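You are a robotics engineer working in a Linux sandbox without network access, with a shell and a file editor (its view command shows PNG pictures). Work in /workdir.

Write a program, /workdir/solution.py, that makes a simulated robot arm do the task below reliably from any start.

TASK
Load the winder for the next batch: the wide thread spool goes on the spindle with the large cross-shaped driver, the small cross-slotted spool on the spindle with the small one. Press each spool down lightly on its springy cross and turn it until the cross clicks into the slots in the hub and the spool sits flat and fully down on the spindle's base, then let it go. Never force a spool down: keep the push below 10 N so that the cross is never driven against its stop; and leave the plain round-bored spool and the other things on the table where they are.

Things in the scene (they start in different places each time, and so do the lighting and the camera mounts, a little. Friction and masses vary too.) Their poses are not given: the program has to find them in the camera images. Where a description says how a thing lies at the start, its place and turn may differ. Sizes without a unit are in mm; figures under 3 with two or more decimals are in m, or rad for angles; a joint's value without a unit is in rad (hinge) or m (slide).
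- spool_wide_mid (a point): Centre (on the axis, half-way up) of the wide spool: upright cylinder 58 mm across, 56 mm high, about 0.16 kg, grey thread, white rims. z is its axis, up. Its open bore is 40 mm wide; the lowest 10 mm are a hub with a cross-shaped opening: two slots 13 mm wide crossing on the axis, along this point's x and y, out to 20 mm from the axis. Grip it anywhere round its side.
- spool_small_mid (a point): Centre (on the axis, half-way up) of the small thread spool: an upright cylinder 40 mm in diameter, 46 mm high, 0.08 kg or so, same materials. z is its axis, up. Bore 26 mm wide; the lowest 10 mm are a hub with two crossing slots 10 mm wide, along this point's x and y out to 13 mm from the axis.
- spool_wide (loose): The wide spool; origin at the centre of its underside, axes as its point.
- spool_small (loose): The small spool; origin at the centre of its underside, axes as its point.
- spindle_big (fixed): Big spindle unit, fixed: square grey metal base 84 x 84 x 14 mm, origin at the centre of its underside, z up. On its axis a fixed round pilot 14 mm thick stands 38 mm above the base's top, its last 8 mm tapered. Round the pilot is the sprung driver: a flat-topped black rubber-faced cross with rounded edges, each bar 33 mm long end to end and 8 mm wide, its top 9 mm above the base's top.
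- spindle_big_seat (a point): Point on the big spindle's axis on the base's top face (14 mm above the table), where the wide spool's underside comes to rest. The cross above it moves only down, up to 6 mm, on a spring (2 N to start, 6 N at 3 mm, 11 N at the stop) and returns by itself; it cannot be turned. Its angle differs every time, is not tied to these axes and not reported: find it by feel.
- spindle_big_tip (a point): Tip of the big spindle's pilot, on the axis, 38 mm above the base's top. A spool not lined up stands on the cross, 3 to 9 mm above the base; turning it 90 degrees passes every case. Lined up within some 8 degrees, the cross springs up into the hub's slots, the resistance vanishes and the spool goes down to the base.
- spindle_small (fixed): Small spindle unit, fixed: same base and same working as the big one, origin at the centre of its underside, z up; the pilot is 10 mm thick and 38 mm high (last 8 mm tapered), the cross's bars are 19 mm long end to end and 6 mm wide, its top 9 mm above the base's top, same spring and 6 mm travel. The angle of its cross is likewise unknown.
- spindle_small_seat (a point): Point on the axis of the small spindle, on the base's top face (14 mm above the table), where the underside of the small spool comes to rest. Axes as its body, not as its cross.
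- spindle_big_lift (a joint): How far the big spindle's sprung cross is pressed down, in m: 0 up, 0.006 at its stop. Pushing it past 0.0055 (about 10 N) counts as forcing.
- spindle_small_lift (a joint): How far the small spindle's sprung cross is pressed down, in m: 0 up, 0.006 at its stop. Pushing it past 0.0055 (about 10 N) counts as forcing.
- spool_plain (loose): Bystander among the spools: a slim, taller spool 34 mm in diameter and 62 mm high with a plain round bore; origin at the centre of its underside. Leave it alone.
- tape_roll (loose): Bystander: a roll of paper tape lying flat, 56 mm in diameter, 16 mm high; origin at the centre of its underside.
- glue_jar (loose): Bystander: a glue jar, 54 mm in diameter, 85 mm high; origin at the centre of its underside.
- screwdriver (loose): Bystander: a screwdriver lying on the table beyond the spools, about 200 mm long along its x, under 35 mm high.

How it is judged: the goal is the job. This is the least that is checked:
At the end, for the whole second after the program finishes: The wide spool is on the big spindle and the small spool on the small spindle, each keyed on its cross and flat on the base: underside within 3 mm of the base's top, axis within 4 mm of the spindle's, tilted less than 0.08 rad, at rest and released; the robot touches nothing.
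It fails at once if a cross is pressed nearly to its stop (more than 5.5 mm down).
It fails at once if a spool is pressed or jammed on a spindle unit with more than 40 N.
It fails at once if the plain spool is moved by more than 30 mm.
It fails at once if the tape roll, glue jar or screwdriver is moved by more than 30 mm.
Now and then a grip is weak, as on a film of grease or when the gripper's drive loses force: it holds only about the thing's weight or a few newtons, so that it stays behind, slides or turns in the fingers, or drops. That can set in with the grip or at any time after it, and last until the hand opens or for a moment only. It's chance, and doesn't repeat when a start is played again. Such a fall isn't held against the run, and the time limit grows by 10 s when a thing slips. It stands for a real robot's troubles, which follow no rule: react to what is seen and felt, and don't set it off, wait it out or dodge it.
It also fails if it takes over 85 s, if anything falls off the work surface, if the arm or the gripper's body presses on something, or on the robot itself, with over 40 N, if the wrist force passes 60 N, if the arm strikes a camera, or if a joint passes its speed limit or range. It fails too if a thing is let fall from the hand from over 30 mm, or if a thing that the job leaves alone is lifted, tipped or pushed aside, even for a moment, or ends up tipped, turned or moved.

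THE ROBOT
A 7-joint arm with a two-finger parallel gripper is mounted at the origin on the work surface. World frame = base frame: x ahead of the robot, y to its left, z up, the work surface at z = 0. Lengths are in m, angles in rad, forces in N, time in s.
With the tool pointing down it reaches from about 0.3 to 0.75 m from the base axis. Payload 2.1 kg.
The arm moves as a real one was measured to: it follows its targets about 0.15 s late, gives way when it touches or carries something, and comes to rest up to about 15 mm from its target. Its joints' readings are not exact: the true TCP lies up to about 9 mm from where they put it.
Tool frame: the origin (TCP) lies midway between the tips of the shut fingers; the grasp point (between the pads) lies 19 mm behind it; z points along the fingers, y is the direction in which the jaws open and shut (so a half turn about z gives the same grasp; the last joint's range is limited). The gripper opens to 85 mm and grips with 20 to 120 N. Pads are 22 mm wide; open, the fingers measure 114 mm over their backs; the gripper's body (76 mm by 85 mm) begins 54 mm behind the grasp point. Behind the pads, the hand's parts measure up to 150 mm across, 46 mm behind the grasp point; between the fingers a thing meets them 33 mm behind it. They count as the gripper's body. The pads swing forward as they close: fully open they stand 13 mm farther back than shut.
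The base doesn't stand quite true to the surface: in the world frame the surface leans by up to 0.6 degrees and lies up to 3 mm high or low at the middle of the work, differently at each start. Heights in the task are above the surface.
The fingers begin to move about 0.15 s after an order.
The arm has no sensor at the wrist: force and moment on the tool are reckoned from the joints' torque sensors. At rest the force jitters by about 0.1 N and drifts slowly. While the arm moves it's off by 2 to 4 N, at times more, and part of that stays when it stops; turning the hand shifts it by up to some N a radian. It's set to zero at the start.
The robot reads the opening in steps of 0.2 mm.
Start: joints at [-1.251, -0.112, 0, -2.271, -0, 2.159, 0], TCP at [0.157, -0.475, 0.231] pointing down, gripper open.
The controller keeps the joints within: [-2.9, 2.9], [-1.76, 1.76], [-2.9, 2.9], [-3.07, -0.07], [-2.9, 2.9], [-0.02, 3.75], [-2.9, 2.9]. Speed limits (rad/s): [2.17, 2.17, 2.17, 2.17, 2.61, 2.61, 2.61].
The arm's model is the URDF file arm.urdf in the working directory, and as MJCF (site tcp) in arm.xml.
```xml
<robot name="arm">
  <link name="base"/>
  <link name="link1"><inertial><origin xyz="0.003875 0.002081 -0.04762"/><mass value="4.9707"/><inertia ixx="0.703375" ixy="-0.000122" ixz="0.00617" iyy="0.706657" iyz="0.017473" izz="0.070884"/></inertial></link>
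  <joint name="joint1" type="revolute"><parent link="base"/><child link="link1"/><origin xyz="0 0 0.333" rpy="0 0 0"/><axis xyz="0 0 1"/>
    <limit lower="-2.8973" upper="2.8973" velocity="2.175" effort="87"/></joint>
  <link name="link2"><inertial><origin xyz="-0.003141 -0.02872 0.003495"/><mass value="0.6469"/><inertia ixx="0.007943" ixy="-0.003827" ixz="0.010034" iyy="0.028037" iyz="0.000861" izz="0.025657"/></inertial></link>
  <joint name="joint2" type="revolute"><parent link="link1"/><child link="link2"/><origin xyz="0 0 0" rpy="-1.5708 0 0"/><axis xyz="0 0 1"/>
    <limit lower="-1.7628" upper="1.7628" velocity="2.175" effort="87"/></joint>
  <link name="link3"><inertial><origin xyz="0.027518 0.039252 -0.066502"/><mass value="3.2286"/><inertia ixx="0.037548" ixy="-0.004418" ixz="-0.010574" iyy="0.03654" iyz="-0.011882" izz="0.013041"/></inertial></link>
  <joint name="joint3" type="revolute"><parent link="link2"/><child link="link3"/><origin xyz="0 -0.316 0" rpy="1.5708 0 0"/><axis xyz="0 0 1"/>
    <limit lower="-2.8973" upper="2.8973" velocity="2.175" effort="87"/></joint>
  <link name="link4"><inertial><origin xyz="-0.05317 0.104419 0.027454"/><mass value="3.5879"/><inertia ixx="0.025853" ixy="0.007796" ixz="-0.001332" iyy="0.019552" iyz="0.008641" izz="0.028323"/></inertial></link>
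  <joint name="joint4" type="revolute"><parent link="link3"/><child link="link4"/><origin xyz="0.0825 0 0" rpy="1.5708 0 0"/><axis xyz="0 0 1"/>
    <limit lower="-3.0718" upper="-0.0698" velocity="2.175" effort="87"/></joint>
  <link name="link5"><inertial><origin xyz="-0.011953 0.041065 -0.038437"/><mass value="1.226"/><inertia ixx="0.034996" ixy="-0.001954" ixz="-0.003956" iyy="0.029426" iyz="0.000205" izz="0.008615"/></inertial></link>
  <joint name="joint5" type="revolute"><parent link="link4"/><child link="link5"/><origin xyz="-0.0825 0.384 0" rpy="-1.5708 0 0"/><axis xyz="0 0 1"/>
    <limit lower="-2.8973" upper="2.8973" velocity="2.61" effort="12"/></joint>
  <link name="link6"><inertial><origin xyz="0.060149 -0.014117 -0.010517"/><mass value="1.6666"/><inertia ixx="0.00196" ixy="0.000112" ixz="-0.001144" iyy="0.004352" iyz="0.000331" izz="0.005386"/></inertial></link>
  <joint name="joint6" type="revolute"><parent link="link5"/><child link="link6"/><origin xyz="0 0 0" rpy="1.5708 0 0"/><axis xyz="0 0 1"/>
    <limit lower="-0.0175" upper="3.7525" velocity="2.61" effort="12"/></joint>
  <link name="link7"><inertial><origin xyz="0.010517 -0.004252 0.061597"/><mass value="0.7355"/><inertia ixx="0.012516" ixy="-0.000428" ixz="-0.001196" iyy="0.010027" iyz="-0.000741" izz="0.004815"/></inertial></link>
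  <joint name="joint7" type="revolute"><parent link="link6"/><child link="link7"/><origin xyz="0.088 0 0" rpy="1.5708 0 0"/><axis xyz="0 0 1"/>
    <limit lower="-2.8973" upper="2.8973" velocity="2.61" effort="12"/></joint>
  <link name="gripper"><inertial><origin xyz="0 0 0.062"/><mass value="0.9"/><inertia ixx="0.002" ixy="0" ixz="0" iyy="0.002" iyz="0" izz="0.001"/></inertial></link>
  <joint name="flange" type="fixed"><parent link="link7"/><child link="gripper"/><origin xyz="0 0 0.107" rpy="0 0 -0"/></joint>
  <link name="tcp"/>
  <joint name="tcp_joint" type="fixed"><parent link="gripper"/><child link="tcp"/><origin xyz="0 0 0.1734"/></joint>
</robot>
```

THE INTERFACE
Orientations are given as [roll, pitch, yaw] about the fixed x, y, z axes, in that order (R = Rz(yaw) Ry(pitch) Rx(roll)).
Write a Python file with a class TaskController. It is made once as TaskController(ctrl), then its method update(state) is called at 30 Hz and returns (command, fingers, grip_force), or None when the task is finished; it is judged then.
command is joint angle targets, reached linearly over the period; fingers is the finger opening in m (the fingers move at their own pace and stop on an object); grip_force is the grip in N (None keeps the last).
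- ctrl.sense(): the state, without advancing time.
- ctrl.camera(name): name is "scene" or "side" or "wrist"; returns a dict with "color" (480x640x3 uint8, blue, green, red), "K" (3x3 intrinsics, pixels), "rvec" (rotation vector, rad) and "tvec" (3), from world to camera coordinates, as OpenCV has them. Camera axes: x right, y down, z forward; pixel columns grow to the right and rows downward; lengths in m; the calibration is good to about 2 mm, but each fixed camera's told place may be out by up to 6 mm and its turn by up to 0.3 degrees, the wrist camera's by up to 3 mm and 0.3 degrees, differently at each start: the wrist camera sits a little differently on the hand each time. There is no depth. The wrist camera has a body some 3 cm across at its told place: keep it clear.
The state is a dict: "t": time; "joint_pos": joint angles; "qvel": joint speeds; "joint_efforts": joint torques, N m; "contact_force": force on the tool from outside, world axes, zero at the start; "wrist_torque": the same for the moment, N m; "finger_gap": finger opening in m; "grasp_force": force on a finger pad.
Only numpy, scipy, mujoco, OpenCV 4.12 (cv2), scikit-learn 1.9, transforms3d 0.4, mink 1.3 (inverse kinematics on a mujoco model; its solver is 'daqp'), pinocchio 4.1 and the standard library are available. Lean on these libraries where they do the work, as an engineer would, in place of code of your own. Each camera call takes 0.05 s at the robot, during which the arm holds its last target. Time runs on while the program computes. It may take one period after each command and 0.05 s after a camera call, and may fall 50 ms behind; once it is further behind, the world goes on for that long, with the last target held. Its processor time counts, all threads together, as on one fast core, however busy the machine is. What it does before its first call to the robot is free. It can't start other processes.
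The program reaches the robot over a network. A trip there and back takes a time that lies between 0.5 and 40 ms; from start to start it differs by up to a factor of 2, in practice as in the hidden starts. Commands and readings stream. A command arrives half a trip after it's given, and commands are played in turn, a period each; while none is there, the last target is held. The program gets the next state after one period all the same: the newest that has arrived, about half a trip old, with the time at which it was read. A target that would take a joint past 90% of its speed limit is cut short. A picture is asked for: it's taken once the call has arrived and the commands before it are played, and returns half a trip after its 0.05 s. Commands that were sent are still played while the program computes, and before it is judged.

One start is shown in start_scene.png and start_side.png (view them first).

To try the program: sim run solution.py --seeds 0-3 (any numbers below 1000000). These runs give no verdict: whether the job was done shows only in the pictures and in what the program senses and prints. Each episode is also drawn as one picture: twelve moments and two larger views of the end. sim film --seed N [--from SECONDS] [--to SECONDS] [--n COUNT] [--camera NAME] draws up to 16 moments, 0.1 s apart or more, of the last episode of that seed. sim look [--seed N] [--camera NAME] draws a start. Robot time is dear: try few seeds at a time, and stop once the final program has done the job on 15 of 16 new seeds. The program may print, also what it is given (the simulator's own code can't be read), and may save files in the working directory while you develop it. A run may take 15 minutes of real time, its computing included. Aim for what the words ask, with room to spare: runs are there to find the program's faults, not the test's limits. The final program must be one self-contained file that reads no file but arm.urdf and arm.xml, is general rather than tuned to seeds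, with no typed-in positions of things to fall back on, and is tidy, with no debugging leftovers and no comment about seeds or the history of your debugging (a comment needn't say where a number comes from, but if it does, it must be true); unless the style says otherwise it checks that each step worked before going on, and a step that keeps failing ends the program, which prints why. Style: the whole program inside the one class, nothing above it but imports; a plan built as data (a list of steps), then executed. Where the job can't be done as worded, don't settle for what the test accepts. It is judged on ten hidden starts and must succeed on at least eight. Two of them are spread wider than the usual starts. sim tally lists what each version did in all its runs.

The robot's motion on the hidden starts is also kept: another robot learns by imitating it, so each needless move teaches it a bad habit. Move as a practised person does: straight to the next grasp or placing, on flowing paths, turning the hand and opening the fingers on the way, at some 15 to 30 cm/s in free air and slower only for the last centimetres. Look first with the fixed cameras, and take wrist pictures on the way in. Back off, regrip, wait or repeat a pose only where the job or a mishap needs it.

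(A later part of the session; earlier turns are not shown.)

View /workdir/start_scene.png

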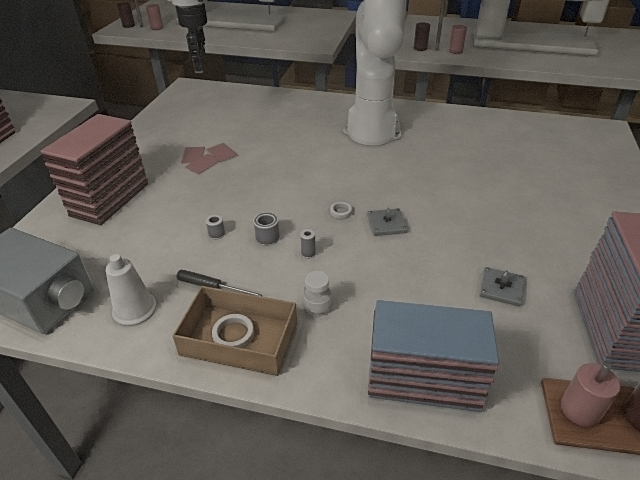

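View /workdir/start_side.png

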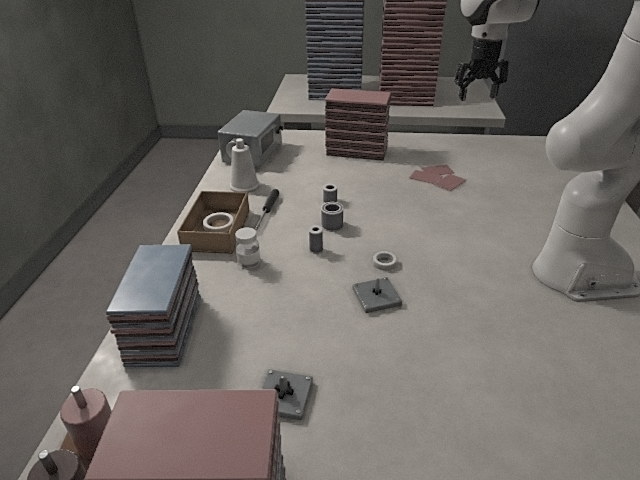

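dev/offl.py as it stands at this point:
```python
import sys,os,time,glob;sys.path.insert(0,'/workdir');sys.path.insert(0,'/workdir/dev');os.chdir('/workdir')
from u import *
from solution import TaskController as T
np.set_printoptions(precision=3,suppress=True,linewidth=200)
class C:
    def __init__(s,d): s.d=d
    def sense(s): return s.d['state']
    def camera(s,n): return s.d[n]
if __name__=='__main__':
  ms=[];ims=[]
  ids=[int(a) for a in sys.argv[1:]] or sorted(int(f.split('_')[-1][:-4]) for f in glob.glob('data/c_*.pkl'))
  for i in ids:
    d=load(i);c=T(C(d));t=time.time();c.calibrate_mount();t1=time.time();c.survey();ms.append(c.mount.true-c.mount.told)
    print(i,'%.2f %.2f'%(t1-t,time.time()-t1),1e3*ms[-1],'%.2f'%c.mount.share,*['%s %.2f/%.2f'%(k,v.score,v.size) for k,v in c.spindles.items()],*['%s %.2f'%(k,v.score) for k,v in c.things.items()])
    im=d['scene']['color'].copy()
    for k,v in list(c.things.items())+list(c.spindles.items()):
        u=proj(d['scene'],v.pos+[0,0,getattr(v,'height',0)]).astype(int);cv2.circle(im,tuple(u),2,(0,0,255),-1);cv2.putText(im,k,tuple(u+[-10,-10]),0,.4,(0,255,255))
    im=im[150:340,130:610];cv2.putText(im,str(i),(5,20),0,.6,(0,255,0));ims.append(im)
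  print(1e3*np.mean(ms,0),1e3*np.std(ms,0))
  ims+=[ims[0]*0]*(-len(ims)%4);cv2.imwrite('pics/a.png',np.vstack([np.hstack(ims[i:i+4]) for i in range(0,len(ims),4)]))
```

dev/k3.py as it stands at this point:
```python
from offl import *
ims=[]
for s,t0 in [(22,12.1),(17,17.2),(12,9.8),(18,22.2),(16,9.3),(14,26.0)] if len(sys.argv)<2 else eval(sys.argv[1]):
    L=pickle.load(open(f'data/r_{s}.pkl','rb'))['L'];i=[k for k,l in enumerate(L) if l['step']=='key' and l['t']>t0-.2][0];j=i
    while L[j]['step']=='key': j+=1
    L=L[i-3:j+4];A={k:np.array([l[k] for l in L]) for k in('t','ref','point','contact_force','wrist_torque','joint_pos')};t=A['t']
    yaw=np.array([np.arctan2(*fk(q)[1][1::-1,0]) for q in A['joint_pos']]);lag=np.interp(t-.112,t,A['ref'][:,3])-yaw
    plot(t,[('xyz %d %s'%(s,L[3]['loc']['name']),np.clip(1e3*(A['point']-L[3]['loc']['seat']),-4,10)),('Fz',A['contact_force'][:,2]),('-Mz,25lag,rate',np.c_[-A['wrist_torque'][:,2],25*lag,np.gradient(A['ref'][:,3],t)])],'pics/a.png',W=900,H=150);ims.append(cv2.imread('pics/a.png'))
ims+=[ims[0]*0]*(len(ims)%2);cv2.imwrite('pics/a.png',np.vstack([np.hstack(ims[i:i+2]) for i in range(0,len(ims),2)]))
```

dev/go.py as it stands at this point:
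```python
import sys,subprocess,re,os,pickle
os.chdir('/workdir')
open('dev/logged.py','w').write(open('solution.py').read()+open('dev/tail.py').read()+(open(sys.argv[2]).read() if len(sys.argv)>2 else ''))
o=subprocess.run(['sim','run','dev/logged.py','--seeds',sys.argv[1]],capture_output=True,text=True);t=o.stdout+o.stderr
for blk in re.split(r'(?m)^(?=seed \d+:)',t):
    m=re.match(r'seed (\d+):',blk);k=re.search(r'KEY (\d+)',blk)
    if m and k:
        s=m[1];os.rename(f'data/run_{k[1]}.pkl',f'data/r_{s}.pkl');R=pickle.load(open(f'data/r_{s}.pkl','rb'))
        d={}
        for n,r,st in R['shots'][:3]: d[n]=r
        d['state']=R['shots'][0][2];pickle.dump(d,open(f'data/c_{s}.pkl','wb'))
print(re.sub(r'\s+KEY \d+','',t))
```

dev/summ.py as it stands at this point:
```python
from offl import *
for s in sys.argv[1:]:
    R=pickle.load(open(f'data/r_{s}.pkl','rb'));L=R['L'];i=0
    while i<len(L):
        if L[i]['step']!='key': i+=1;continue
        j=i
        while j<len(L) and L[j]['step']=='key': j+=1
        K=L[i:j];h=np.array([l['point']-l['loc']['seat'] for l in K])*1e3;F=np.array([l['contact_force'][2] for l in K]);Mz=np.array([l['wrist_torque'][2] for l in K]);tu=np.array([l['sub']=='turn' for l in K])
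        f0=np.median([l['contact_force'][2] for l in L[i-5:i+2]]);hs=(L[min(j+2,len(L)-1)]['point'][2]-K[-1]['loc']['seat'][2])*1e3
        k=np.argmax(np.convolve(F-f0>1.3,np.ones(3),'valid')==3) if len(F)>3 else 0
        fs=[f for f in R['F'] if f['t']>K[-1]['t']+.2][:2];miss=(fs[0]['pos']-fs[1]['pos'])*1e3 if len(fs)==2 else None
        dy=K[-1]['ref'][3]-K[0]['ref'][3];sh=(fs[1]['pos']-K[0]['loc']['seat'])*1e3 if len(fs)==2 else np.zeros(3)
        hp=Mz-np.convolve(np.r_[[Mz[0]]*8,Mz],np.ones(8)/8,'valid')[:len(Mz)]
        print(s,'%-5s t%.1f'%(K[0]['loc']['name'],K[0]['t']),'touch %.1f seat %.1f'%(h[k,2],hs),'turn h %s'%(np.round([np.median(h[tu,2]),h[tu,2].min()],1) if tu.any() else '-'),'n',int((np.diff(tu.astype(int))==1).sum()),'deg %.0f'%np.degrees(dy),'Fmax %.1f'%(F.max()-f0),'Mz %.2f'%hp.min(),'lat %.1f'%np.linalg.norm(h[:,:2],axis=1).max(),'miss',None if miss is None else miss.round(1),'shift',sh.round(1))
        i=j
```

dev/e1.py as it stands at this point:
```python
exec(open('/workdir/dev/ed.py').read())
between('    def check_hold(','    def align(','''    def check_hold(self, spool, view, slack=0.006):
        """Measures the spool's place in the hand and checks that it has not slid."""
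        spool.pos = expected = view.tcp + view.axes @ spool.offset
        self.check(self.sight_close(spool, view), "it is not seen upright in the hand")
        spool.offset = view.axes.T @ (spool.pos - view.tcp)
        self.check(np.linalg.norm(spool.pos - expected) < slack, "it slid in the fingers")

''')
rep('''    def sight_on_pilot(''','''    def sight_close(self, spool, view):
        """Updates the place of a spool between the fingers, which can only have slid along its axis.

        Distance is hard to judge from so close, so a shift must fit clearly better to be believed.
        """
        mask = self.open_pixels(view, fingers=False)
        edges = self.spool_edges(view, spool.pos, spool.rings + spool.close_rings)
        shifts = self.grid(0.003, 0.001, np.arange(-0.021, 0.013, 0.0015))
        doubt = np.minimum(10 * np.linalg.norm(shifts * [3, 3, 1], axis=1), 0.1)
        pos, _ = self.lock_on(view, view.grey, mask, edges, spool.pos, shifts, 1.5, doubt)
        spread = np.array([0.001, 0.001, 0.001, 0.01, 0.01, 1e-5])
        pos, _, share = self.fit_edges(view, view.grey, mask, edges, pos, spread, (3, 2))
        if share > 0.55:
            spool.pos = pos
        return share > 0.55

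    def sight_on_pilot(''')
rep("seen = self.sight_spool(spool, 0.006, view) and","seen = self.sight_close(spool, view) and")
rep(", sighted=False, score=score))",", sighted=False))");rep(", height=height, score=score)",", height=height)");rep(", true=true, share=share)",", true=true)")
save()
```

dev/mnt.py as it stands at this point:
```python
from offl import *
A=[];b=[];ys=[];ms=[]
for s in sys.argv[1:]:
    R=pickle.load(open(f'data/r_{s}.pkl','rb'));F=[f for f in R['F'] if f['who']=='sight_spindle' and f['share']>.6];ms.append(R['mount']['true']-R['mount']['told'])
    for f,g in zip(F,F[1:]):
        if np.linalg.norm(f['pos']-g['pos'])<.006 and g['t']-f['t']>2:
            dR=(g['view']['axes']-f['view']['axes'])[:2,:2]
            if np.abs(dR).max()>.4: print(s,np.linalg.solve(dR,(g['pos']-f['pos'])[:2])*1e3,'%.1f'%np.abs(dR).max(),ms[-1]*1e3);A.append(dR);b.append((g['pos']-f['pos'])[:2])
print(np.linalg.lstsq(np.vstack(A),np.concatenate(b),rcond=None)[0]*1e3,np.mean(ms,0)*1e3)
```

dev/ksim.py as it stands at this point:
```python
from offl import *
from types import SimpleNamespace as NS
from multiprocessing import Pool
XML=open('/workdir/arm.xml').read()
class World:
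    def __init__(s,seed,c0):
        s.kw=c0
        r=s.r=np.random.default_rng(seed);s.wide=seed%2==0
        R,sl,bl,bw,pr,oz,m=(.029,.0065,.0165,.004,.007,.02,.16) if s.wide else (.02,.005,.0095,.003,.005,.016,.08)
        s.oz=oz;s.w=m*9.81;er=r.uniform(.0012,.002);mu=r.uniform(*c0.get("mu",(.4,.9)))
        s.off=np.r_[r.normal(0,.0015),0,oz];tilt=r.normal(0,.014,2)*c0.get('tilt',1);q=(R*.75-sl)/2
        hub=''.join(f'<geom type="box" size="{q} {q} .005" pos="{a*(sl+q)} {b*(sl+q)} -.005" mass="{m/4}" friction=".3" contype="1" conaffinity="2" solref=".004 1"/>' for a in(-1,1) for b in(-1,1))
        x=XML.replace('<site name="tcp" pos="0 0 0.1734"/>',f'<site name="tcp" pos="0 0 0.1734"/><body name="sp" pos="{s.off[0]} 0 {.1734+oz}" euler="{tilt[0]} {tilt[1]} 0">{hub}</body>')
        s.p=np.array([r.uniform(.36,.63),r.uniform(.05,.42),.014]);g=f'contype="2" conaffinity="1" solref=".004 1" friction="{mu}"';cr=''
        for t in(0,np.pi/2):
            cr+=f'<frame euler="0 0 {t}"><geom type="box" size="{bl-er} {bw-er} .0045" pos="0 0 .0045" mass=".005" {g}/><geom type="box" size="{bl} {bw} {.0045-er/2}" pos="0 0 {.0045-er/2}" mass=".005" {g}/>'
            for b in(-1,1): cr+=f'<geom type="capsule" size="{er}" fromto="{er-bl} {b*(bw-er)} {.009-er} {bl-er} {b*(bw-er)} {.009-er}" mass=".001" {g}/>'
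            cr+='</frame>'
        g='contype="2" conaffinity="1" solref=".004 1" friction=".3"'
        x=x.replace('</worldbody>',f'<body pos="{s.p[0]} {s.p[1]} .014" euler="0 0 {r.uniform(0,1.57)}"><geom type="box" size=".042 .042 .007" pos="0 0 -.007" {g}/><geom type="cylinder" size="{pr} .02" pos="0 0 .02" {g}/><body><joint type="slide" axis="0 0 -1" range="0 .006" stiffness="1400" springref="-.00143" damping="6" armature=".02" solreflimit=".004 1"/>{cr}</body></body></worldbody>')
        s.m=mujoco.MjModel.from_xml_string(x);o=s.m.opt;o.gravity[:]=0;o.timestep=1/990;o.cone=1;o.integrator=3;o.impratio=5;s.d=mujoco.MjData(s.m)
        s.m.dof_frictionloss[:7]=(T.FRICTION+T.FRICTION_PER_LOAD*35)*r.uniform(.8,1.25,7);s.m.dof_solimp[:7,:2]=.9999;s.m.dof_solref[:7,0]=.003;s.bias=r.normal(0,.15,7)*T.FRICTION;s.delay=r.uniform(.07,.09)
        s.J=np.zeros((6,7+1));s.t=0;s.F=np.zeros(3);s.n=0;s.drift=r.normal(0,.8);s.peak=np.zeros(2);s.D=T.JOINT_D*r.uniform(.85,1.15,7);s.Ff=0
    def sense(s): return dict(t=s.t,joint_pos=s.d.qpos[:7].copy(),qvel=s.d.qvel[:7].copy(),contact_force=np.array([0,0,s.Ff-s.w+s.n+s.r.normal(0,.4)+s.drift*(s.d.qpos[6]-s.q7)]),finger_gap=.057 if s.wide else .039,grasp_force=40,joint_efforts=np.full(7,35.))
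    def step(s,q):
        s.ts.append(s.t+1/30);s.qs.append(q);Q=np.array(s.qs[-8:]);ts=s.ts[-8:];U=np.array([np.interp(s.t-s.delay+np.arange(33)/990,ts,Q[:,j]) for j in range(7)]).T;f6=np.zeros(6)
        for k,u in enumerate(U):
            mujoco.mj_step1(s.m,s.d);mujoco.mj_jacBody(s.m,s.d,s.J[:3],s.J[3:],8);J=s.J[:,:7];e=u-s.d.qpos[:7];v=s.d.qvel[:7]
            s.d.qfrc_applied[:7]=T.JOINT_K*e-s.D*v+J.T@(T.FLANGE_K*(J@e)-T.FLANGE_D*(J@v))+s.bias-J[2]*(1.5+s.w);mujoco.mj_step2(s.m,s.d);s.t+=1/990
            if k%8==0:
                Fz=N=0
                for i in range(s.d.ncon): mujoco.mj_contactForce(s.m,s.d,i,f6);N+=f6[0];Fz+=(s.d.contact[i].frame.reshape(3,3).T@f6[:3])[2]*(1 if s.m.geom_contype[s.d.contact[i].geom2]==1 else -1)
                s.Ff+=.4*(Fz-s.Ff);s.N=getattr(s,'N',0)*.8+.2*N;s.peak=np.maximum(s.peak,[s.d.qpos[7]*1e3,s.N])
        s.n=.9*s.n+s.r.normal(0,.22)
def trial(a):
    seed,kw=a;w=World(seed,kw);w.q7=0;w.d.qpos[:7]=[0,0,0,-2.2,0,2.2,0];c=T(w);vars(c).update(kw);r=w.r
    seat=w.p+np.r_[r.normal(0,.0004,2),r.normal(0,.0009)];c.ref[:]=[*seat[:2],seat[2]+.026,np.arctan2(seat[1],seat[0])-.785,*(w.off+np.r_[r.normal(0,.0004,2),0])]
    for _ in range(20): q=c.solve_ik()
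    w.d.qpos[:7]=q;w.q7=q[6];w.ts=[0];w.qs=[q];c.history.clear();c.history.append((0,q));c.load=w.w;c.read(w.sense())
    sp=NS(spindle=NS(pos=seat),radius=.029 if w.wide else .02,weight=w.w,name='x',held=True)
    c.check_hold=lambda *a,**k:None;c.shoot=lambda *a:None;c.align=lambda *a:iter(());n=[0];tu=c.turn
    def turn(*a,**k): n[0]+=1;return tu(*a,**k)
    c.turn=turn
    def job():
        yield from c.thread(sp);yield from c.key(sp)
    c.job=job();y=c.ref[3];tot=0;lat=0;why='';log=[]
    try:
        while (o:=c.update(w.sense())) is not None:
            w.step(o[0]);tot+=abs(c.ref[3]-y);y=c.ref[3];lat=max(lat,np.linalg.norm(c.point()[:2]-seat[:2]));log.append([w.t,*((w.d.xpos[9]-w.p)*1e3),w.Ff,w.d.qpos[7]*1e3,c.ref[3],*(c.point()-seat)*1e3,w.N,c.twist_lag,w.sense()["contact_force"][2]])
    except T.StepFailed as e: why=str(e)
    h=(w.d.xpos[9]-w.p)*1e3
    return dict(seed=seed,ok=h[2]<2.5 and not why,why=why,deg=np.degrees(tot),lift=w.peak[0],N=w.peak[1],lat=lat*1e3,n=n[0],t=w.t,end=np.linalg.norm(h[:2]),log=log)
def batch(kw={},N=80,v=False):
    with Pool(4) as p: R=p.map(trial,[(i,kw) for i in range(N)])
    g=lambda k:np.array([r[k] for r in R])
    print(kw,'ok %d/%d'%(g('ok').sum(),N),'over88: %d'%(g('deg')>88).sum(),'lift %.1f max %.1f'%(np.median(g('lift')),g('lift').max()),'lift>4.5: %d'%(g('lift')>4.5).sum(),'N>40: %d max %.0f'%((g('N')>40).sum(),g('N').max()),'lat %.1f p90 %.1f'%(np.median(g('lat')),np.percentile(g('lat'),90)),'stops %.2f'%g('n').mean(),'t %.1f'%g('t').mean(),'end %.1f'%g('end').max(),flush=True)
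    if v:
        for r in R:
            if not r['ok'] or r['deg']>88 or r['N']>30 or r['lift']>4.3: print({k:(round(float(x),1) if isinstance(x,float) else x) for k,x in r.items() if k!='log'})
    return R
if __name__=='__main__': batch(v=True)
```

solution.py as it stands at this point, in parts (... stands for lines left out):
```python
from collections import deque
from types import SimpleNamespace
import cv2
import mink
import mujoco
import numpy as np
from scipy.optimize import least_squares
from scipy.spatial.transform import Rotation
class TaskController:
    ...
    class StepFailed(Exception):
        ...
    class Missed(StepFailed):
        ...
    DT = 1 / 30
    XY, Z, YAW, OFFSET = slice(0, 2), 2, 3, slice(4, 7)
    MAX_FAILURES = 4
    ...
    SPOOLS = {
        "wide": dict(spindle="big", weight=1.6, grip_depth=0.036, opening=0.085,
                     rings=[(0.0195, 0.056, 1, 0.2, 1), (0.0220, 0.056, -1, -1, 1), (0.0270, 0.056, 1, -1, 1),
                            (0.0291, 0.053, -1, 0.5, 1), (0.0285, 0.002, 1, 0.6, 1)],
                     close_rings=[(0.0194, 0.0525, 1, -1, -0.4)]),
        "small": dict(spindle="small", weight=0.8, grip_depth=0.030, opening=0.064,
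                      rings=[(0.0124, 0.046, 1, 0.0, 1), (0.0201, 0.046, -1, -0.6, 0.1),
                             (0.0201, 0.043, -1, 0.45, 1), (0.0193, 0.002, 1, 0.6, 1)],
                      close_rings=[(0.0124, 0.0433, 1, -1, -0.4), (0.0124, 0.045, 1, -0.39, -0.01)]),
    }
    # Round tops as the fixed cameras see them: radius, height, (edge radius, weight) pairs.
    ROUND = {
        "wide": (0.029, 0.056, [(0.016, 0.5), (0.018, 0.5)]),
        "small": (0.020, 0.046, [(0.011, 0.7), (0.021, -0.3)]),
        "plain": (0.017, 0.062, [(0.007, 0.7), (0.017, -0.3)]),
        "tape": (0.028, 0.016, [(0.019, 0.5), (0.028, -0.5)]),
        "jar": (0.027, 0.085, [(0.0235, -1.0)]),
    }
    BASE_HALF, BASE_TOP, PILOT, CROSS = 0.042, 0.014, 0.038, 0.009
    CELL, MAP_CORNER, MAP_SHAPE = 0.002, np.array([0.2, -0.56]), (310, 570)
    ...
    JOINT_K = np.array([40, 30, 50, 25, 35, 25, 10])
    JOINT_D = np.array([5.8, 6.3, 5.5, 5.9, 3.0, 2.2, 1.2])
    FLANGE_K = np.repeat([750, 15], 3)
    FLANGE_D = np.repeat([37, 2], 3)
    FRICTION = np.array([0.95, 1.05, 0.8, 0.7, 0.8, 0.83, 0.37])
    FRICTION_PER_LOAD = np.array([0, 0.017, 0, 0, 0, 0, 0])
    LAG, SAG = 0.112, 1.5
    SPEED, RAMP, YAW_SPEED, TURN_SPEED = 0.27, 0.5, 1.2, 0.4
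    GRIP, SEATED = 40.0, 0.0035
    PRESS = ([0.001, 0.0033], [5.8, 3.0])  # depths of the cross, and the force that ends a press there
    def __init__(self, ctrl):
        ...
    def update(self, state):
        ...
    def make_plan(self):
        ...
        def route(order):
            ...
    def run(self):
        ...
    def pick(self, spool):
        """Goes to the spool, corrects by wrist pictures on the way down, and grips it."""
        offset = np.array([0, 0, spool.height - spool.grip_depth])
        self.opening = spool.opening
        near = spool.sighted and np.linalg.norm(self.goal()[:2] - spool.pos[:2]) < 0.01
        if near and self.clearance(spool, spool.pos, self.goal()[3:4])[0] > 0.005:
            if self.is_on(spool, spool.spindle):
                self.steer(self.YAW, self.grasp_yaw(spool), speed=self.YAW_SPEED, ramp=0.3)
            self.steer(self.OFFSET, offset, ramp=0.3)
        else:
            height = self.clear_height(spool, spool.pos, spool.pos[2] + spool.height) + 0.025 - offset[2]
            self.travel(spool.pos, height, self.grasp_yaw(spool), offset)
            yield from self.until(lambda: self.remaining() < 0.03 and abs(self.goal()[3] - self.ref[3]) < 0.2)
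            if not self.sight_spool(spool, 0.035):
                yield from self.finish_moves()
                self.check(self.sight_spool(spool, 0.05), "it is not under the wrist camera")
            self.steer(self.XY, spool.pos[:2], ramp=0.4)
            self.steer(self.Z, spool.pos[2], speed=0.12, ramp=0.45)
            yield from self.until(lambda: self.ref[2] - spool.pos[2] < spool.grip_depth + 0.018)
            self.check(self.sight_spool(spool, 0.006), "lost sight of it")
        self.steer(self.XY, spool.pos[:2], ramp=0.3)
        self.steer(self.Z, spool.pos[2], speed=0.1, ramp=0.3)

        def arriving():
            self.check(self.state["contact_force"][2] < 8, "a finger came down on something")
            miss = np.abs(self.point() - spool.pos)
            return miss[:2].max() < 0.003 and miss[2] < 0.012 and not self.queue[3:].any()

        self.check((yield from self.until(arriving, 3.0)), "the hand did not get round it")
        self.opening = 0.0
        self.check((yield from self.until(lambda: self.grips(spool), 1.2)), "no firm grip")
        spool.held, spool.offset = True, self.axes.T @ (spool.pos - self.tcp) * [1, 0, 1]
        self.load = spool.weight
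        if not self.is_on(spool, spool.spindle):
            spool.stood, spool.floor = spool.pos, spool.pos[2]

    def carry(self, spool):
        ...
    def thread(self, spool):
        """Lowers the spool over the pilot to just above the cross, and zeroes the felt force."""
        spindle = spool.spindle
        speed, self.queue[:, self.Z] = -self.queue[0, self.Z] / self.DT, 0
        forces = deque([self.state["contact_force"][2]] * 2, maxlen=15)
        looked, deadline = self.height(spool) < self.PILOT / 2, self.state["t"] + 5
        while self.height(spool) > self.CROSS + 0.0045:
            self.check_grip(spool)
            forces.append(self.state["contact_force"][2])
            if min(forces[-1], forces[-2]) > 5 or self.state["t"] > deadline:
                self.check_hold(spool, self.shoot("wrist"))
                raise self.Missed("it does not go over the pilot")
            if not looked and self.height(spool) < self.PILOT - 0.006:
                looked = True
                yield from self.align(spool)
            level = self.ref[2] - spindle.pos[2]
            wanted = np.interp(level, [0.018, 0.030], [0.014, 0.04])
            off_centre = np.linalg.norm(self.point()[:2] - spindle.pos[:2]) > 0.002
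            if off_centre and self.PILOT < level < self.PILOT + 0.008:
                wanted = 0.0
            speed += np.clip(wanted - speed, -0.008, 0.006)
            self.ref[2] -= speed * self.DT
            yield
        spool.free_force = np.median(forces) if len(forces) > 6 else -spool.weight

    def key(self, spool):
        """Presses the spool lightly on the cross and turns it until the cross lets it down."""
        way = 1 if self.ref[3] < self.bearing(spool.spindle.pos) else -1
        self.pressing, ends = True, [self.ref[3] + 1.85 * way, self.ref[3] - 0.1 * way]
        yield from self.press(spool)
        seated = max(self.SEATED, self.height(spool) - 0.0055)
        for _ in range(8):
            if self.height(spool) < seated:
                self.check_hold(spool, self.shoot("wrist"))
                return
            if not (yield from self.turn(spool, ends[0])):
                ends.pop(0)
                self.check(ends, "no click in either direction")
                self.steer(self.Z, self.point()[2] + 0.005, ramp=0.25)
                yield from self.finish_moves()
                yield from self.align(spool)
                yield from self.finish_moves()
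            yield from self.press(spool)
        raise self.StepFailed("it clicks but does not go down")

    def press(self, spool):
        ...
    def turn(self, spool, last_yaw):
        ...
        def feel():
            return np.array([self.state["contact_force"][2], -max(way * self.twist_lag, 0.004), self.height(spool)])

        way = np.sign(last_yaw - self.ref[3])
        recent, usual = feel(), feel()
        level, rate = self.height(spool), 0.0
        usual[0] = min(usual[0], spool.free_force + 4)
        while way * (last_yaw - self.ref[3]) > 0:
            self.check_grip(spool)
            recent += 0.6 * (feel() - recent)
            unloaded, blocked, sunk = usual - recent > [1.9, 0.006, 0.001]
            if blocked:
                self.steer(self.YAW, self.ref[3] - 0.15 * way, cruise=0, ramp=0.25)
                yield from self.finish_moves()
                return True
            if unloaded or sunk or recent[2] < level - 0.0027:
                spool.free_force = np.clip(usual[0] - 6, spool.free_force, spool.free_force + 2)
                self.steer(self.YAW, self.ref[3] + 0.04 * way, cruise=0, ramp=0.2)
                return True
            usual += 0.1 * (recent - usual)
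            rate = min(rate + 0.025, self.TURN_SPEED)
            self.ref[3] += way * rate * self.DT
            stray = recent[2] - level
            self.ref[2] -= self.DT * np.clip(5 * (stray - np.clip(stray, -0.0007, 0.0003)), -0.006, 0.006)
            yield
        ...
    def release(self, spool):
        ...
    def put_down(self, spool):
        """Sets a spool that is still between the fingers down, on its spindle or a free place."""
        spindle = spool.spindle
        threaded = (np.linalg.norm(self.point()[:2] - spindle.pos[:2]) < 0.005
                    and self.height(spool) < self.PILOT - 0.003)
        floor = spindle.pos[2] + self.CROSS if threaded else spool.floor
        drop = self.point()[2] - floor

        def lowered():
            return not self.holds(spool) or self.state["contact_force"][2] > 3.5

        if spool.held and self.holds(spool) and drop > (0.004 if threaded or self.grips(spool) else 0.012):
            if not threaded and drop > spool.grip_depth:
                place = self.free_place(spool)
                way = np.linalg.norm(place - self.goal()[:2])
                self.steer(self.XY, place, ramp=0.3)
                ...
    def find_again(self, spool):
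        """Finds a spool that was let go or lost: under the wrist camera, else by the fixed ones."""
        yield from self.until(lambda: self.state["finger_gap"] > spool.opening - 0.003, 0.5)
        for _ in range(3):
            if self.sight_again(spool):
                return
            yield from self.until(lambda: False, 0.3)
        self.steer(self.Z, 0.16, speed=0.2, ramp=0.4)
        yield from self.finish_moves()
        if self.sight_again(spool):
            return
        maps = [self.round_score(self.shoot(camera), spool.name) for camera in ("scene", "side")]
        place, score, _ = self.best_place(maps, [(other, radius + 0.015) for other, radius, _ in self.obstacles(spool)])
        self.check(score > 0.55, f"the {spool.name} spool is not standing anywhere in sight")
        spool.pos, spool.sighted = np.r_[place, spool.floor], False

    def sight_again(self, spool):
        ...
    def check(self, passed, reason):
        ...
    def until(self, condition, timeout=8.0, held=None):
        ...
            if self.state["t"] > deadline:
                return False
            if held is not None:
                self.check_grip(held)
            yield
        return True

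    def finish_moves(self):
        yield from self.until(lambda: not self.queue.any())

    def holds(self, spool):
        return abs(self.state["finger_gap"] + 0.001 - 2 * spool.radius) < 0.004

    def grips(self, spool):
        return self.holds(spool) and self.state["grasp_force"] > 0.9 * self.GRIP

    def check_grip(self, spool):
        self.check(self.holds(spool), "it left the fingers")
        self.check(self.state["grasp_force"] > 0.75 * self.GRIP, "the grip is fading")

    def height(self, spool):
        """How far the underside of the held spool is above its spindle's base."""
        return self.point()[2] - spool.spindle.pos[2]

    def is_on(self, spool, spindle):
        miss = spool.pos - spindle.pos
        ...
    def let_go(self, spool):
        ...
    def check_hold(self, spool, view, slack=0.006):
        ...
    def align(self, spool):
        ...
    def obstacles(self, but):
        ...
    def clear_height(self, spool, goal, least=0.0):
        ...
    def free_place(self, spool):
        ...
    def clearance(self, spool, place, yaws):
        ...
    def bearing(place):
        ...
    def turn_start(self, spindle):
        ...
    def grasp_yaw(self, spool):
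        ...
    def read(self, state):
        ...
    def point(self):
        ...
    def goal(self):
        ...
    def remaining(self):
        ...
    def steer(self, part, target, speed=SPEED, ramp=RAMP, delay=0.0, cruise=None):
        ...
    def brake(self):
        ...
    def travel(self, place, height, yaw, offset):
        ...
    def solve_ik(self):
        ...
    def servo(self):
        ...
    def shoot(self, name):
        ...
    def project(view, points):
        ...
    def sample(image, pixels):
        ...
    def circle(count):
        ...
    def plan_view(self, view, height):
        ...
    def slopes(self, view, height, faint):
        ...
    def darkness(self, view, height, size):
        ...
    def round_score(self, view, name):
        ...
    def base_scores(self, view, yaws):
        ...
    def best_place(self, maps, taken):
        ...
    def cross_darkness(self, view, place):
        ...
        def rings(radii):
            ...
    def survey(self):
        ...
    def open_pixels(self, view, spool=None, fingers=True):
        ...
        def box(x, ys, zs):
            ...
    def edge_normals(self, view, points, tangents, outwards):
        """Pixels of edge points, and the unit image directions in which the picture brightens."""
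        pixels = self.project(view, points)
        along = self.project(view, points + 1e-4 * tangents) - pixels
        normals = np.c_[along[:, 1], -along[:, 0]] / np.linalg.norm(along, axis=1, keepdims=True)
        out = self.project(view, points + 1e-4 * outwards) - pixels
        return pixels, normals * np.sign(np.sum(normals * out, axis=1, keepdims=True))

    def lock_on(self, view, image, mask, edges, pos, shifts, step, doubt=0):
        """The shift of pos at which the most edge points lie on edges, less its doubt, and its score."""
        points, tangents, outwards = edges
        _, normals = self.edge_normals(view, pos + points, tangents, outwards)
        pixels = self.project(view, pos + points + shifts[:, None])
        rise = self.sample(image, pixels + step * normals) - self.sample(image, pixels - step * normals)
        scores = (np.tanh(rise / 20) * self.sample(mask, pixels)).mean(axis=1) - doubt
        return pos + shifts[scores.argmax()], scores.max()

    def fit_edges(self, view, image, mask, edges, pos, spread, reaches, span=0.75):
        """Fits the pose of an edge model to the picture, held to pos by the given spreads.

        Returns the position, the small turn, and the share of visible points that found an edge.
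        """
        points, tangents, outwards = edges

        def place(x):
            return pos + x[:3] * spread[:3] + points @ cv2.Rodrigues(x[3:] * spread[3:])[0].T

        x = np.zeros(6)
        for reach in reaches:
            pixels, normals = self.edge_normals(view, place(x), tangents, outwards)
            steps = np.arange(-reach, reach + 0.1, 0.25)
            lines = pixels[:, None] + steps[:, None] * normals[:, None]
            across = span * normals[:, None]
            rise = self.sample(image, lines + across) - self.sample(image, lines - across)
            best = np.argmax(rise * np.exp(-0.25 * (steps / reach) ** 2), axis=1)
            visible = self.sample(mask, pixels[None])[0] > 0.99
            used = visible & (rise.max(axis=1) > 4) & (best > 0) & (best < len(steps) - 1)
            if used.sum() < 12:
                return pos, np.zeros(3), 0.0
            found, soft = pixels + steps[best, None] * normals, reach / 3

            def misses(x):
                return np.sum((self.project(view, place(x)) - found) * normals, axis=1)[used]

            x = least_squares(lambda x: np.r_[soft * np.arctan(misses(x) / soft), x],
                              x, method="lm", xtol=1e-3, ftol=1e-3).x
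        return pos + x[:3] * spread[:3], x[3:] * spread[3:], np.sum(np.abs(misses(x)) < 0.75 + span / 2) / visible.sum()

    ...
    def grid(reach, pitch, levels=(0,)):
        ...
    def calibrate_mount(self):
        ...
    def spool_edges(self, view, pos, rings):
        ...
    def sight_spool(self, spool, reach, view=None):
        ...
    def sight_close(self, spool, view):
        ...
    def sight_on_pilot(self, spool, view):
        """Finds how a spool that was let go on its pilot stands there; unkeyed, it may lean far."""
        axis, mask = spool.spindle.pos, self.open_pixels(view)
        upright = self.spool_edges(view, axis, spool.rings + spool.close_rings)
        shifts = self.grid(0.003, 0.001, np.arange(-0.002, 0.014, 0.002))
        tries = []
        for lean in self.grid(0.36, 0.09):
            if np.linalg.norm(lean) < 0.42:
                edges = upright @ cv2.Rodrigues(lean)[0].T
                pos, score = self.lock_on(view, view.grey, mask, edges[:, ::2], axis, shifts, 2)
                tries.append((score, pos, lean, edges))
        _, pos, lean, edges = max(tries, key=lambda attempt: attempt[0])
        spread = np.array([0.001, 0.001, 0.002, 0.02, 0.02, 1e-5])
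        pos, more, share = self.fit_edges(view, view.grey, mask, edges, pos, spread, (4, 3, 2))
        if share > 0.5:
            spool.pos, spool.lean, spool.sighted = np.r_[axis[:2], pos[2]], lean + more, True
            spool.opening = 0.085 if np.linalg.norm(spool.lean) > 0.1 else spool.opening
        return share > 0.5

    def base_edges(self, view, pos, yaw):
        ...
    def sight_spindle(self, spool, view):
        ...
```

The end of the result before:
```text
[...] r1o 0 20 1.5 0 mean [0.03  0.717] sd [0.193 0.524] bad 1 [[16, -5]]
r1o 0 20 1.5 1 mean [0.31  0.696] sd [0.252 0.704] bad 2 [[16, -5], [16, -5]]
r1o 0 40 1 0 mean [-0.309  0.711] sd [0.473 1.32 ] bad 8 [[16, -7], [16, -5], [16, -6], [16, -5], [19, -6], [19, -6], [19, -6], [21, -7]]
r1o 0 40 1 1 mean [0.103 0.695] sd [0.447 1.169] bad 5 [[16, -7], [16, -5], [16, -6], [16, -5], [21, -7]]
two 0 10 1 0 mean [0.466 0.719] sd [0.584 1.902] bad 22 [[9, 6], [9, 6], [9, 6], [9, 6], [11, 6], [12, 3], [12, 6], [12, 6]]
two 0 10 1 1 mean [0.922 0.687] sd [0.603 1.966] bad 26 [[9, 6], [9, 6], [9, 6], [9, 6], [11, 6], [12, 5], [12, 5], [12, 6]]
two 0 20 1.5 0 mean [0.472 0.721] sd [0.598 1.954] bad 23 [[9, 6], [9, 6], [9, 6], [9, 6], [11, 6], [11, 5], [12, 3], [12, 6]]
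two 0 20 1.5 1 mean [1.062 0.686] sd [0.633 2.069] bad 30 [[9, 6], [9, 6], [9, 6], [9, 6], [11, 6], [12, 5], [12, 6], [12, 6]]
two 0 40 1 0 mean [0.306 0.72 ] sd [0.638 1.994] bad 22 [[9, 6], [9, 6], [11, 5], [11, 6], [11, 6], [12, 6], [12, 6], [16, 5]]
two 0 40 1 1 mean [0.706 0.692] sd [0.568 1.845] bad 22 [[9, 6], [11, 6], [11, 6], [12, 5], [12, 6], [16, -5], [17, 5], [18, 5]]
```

```bash
cd /workdir; cat > dev/e1.py <<'EOF'
exec(open('/workdir/dev/ed.py').read())
rep("(0.0124, 0.045, 1, -0.39, -0.01)])","(0.0124, 0.045, 1, -0.39, -0.01),\n                                   (0.0200, 0.046, 1, -1, -0.61), (0.0200, 0.046, -1, -1, -0.61)])")
between('    def lock_on(','    def fit_edges(','''    def edge_votes(self, view, image, mask, edges, pos, shifts, step, faint):
        """For each shift of pos and each edge point, from -1 to 1: is there such an edge?"""
        points, tangents, outwards = edges
        _, normals = self.edge_normals(view, pos + points, tangents, outwards)
        pixels = self.project(view, pos + points + shifts[:, None])
        rise = self.sample(image, pixels + step * normals) - self.sample(image, pixels - step * normals)
        return np.tanh(rise / faint) * self.sample(mask, pixels)

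    def lock_on(self, view, image, mask, edges, pos, shifts, step):
        """The shift of pos at which the most edge points lie on edges, and its score."""
        scores = self.edge_votes(view, image, mask, edges, pos, shifts, step, 20).mean(axis=1)
        return pos + shifts[scores.argmax()], scores.max()

''')
between('        doubt = np.minimum','    def sight_on_pilot(','''        votes = self.edge_votes(view, view.grey, mask, edges, spool.pos, shifts, 1, 10).clip(0).mean(axis=1)
        doubt = np.minimum(5 * np.linalg.norm(shifts * [3, 3, 1], axis=1), 0.05)
        pos = spool.pos + shifts[np.argmax(votes - doubt)]
        spread = np.array([0.001, 0.001, 0.001, 0.01, 0.01, 1e-5])
        pos, _, share = self.fit_edges(view, view.grey, mask, edges, pos, spread, (2.5, 2))
        if share > 0.5:
            spool.pos = pos
        return share > 0.5

''')
rep("np.arange(-0.002, 0.014, 0.002))","np.linspace(0, self.CROSS, 6))")
# force zero
rep('''        self.opening = 0.0
''','''        spool.free_force = self.state["contact_force"][2] - spool.weight
        self.opening = 0.0
''')
rep('''            if not looked and self.height(spool) < self.PILOT - 0.006:''','''            if not looked and self.height(spool) < self.PILOT - 0.006:''')
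rep('''        spool.free_force = np.median(forces) if len(forces) > 6 else -spool.weight
''','''        if len(forces) == forces.maxlen:
            spool.free_force = np.median(forces)
        spool.free_force = min(spool.free_force, 1.5 - spool.weight)
''')
rep("self.height(spool) - 0.0055)","self.height(spool) - 0.0045)")
save()
EOF
python dev/e1.py; cd dev; cat > ih5.py <<'EOF'
from offl import *
from types import SimpleNamespace as NS
rng=np.random.default_rng(0);E={'small':[],'wide':[]};ff=[]
for s in map(int,sys.argv[1:]):
    R=pickle.load(open(f'data/r_{s}.pkl','rb'));c=T(C(load(s)));c.calibrate_mount();L=R['L']
    for i,l in enumerate(L):
        if l['step']=='key' and L[i-1]['step']=='thread': ff.append(round(np.median([x['contact_force'][2] for x in L[i-15:i]])+T.SPOOLS[l['loc']['name']]['weight'],1))
    for f in R['F']:
        l=[l for l in L if l['t']<f['t']-.01]
        if f['who'] not in('sight_spool','sight_close') or l[-1]['step'] not in('carry','thread','key','release'): continue
        c.ctrl=C({'wrist':R['shots'][f['k']][1],'state':R['shots'][f['k']][2]});v=c.shoot('wrist');n=l[-1]['loc']['name']
        for dz in(0,0,.008,-.009):
            sp=NS(**T.SPOOLS[n],height=T.ROUND[n][1],pos=f['pos']+rng.normal(0,.001,3)+[0,0,dz]);fe=T.fit_edges;got=[]
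            c.fit_edges=lambda *a,**k:(got.append(fe(c,*a,**k)),got[-1])[1];t=time.time();ok=c.sight_close(sp,v);t=time.time()-t;del c.fit_edges
            E[n].append([s,f['t'],dz*1e3,*(sp.pos-f['pos'])*1e3,got[0][2],t])
for n,e in E.items():
    e=np.array(e);print(n,len(e),e[:,3:].mean(0),e[:,3:].std(0),'min share',np.sort(e[:,6])[:8]);print(e[abs(e[:,5])>2][:,:7].round(1))
print(np.array(ff))
EOF
python ih5.py $(seq 7 22)
```

```text
small 396 [ 0.012  0.119 -0.108  0.735  0.011] [0.225 0.131 0.649 0.053 0.001] min share [0.607 0.615 0.615 0.624 0.627 0.63  0.63  0.639]
[[21.  16.6  0.   1.4  0.3 -5.2  0.7]
 [21.  16.6  0.   1.3  0.2 -4.9  0.7]
 [21.  16.6  8.   1.7  0.4 -5.8  0.7]
 [21.  16.6 -9.   1.7  0.3 -5.8  0.7]]
wide 384 [-0.034  0.124 -0.045  0.863  0.014] [0.189 0.187 0.162 0.042 0.001] min share [0.573 0.758 0.766 0.769 0.771 0.772 0.778 0.781]
[]
[ 0.5  1.   0.7  0.5 -1.1 -0.8 -0.7  0.6  1.3 -0.1  1.   0.1  0.6  0.6 -0.9 -0.4  1.9  2.1  0.4  2.2  0.5  1.1  1.7  0.7 -1.  -0.2  0.7  1.7  0.6  0.9  1.   1. ]
```

```bash
cd /workdir/dev; python k3.py "[(16,11.5),(16,34.9),(21,8.6),(22,10.3)]"
```

View /workdir/pics/a.png

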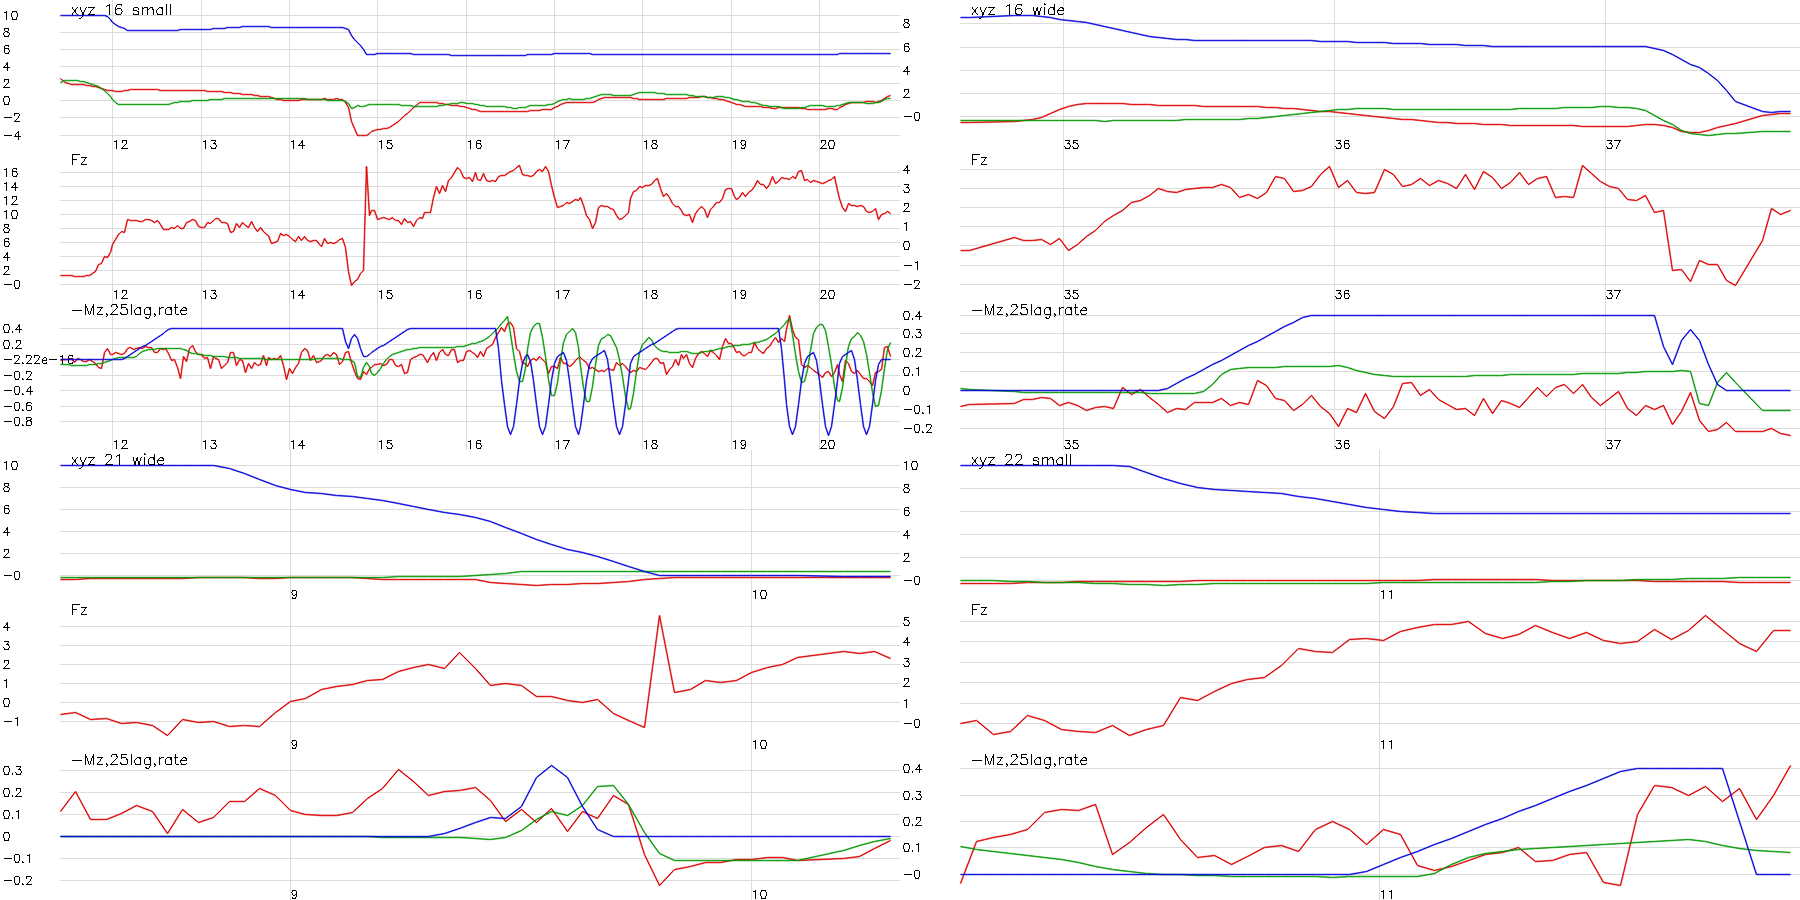

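```bash
cd /workdir; cat > dev/e1.py <<'EOF'
exec(open('/workdir/dev/ed.py').read())
rep('''                self.steer(self.YAW, self.ref[3] - 0.15 * way, cruise=0, ramp=0.25)
                yield from self.finish_moves()
''','''                self.ref[3] -= 0.02 * way
                self.steer(self.YAW, self.ref[3] - 0.13 * way, cruise=0, ramp=0.45)
                yield from self.pause(0.65)
''')
rep("self.steer(self.YAW, self.ref[3] + 0.04 * way, cruise=0, ramp=0.2)","self.queue[:6, self.YAW] += way * rate * self.DT * np.linspace(1, 0, 6)")
rep('''            stray = recent[2] - level
            self.ref[2] -= self.DT * np.clip(5 * (stray - np.clip(stray, -0.0007, 0.0003)), -0.006, 0.006)
''','''            stray = recent[2] - np.clip(recent[2], level - 0.0007, level + 0.0003)
            if stray < 0 or recent[0] < spool.free_force + 7:
                self.ref[2] -= self.DT * np.clip(5 * stray, -0.006, 0.006)
''')
rep('''    def finish_moves(self):''','''    def pause(self, seconds):
        yield from self.until(lambda: False, seconds)

    def finish_moves(self):''')
rep("yield from self.until(lambda: False, 0.3)","yield from self.pause(0.3)")
rep('''        def lowered():
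            return not self.holds(spool) or self.state["contact_force"][2] > 3.5
''','''        def landed():
            slowed = self.state["qvel"][1] > -0.02
            return not self.holds(spool) or self.state["contact_force"][2] > 3.5 and slowed
''') if 0 else None
s=s.replace("self.height(spool)","self.above_seat(spool)").replace("def height(self, spool)","def above_seat(self, spool)")
save()
EOF
python dev/e1.py; cd dev; OMP_NUM_THREADS=1 python - <<'EOF'
s=open('ksim.py').read().replace("name='x',held=True)","name='x',held=True,free_force=-w.w)");open('ksim.py','w').write(s)
EOF
OMP_NUM_THREADS=1 python -c "from ksim import *; batch({},400)"; cd ..; python dev/go.py 23-26 | grep -v drawn; python dev/summ.py 23 24 25 26
```

```text
{} ok 390/400 over88: 9 lift 2.5 max 5.7 lift>4.5: 4 N>40: 23 max 255 lat 1.9 p90 2.7 stops 1.16 t 3.8 end 2.4
seed 23: ran (27.84 s, 0.42 s of it while the program computed)
  peaks (forces smoothed over 0.04 s; joint_speed as a share of its limit): {'wrist_N': 7.97, 'joint_speed': 0.36}
  printed:
    Both spools are keyed and seated.
seed 24: ran (24.77 s, 0.45 s of it while the program computed)
  peaks (forces smoothed over 0.04 s; joint_speed as a share of its limit): {'wrist_N': 6.46, 'joint_speed': 0.46}
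  printed:
    Both spools are keyed and seated.
seed 25: ran (25.74 s, 0.42 s of it while the program computed)
  peaks (forces smoothed over 0.04 s; joint_speed as a share of its limit): {'wrist_N': 6.53, 'joint_speed': 0.44}
  printed:
    Both spools are keyed and seated.
seed 26: ran (23.06 s, 0.43 s of it while the program computed)
  peaks (forces smoothed over 0.04 s; joint_speed as a share of its limit): {'wrist_N': 9.71, 'joint_speed': 0.63}
  printed:
    thread, small spool: it does not go over the pilot
    thread, small spool: it does not go over the pilot
    thread, small spool: it does not go over the pilot
    thread, small spool: it does not go over the pilot
       at t=21.44 z=17 mm, speed 0.00, force 41
    Stopped: the small spool keeps failing
4 run

23 wide  t8.7 touch 9.0 seat 1.1 turn h [6.7 5.4] n 1 deg 54 Fmax 6.1 Mz -0.17 lat 2.0 miss [ 0.7 -1.9  2.8] shift [-1.8  0.7 -2.3]
23 small t21.9 touch 8.9 seat 0.4 turn h [6.6 5.6] n 1 deg 55 Fmax 5.5 Mz -0.18 lat 3.6 miss [-0.1 -1.9  0.4] shift [-0.9  0.3  0.6]
24 wide  t9.3 touch 8.7 seat 0.2 turn h [6.6 6.2] n 1 deg 37 Fmax 5.6 Mz -0.25 lat 4.2 miss [ 0.4  1.5 -0.2] shift [-0.8 -1.1  0.2]
24 small t19.6 touch 8.5 seat -0.0 turn h [6.3 6. ] n 1 deg 36 Fmax 4.4 Mz -0.20 lat 2.0 miss [0.6 0.9 0. ] shift [-1.3 -0.3 -0.3]
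25 wide  t8.3 touch 7.6 seat -1.1 turn h [6.2 5.8] n 1 deg 48 Fmax 4.2 Mz -0.09 lat 2.2 miss [0.7 0.6 0.1] shift [-0.3 -1.5 -1. ]
25 small t19.6 touch 6.7 seat -1.3 turn h [5.  4.7] n 1 deg 56 Fmax 6.0 Mz -0.07 lat 4.5 miss [-0.2  1.9  0.2] shift [-0.  -1.9 -1.2]
26 wide  t8.1 touch 9.4 seat 0.8 turn h [6.9 6.4] n 1 deg 75 Fmax 6.7 Mz -0.24 lat 4.7 miss [1.6 0.8 1.7] shift [-0.7 -1.2 -0.3]
```

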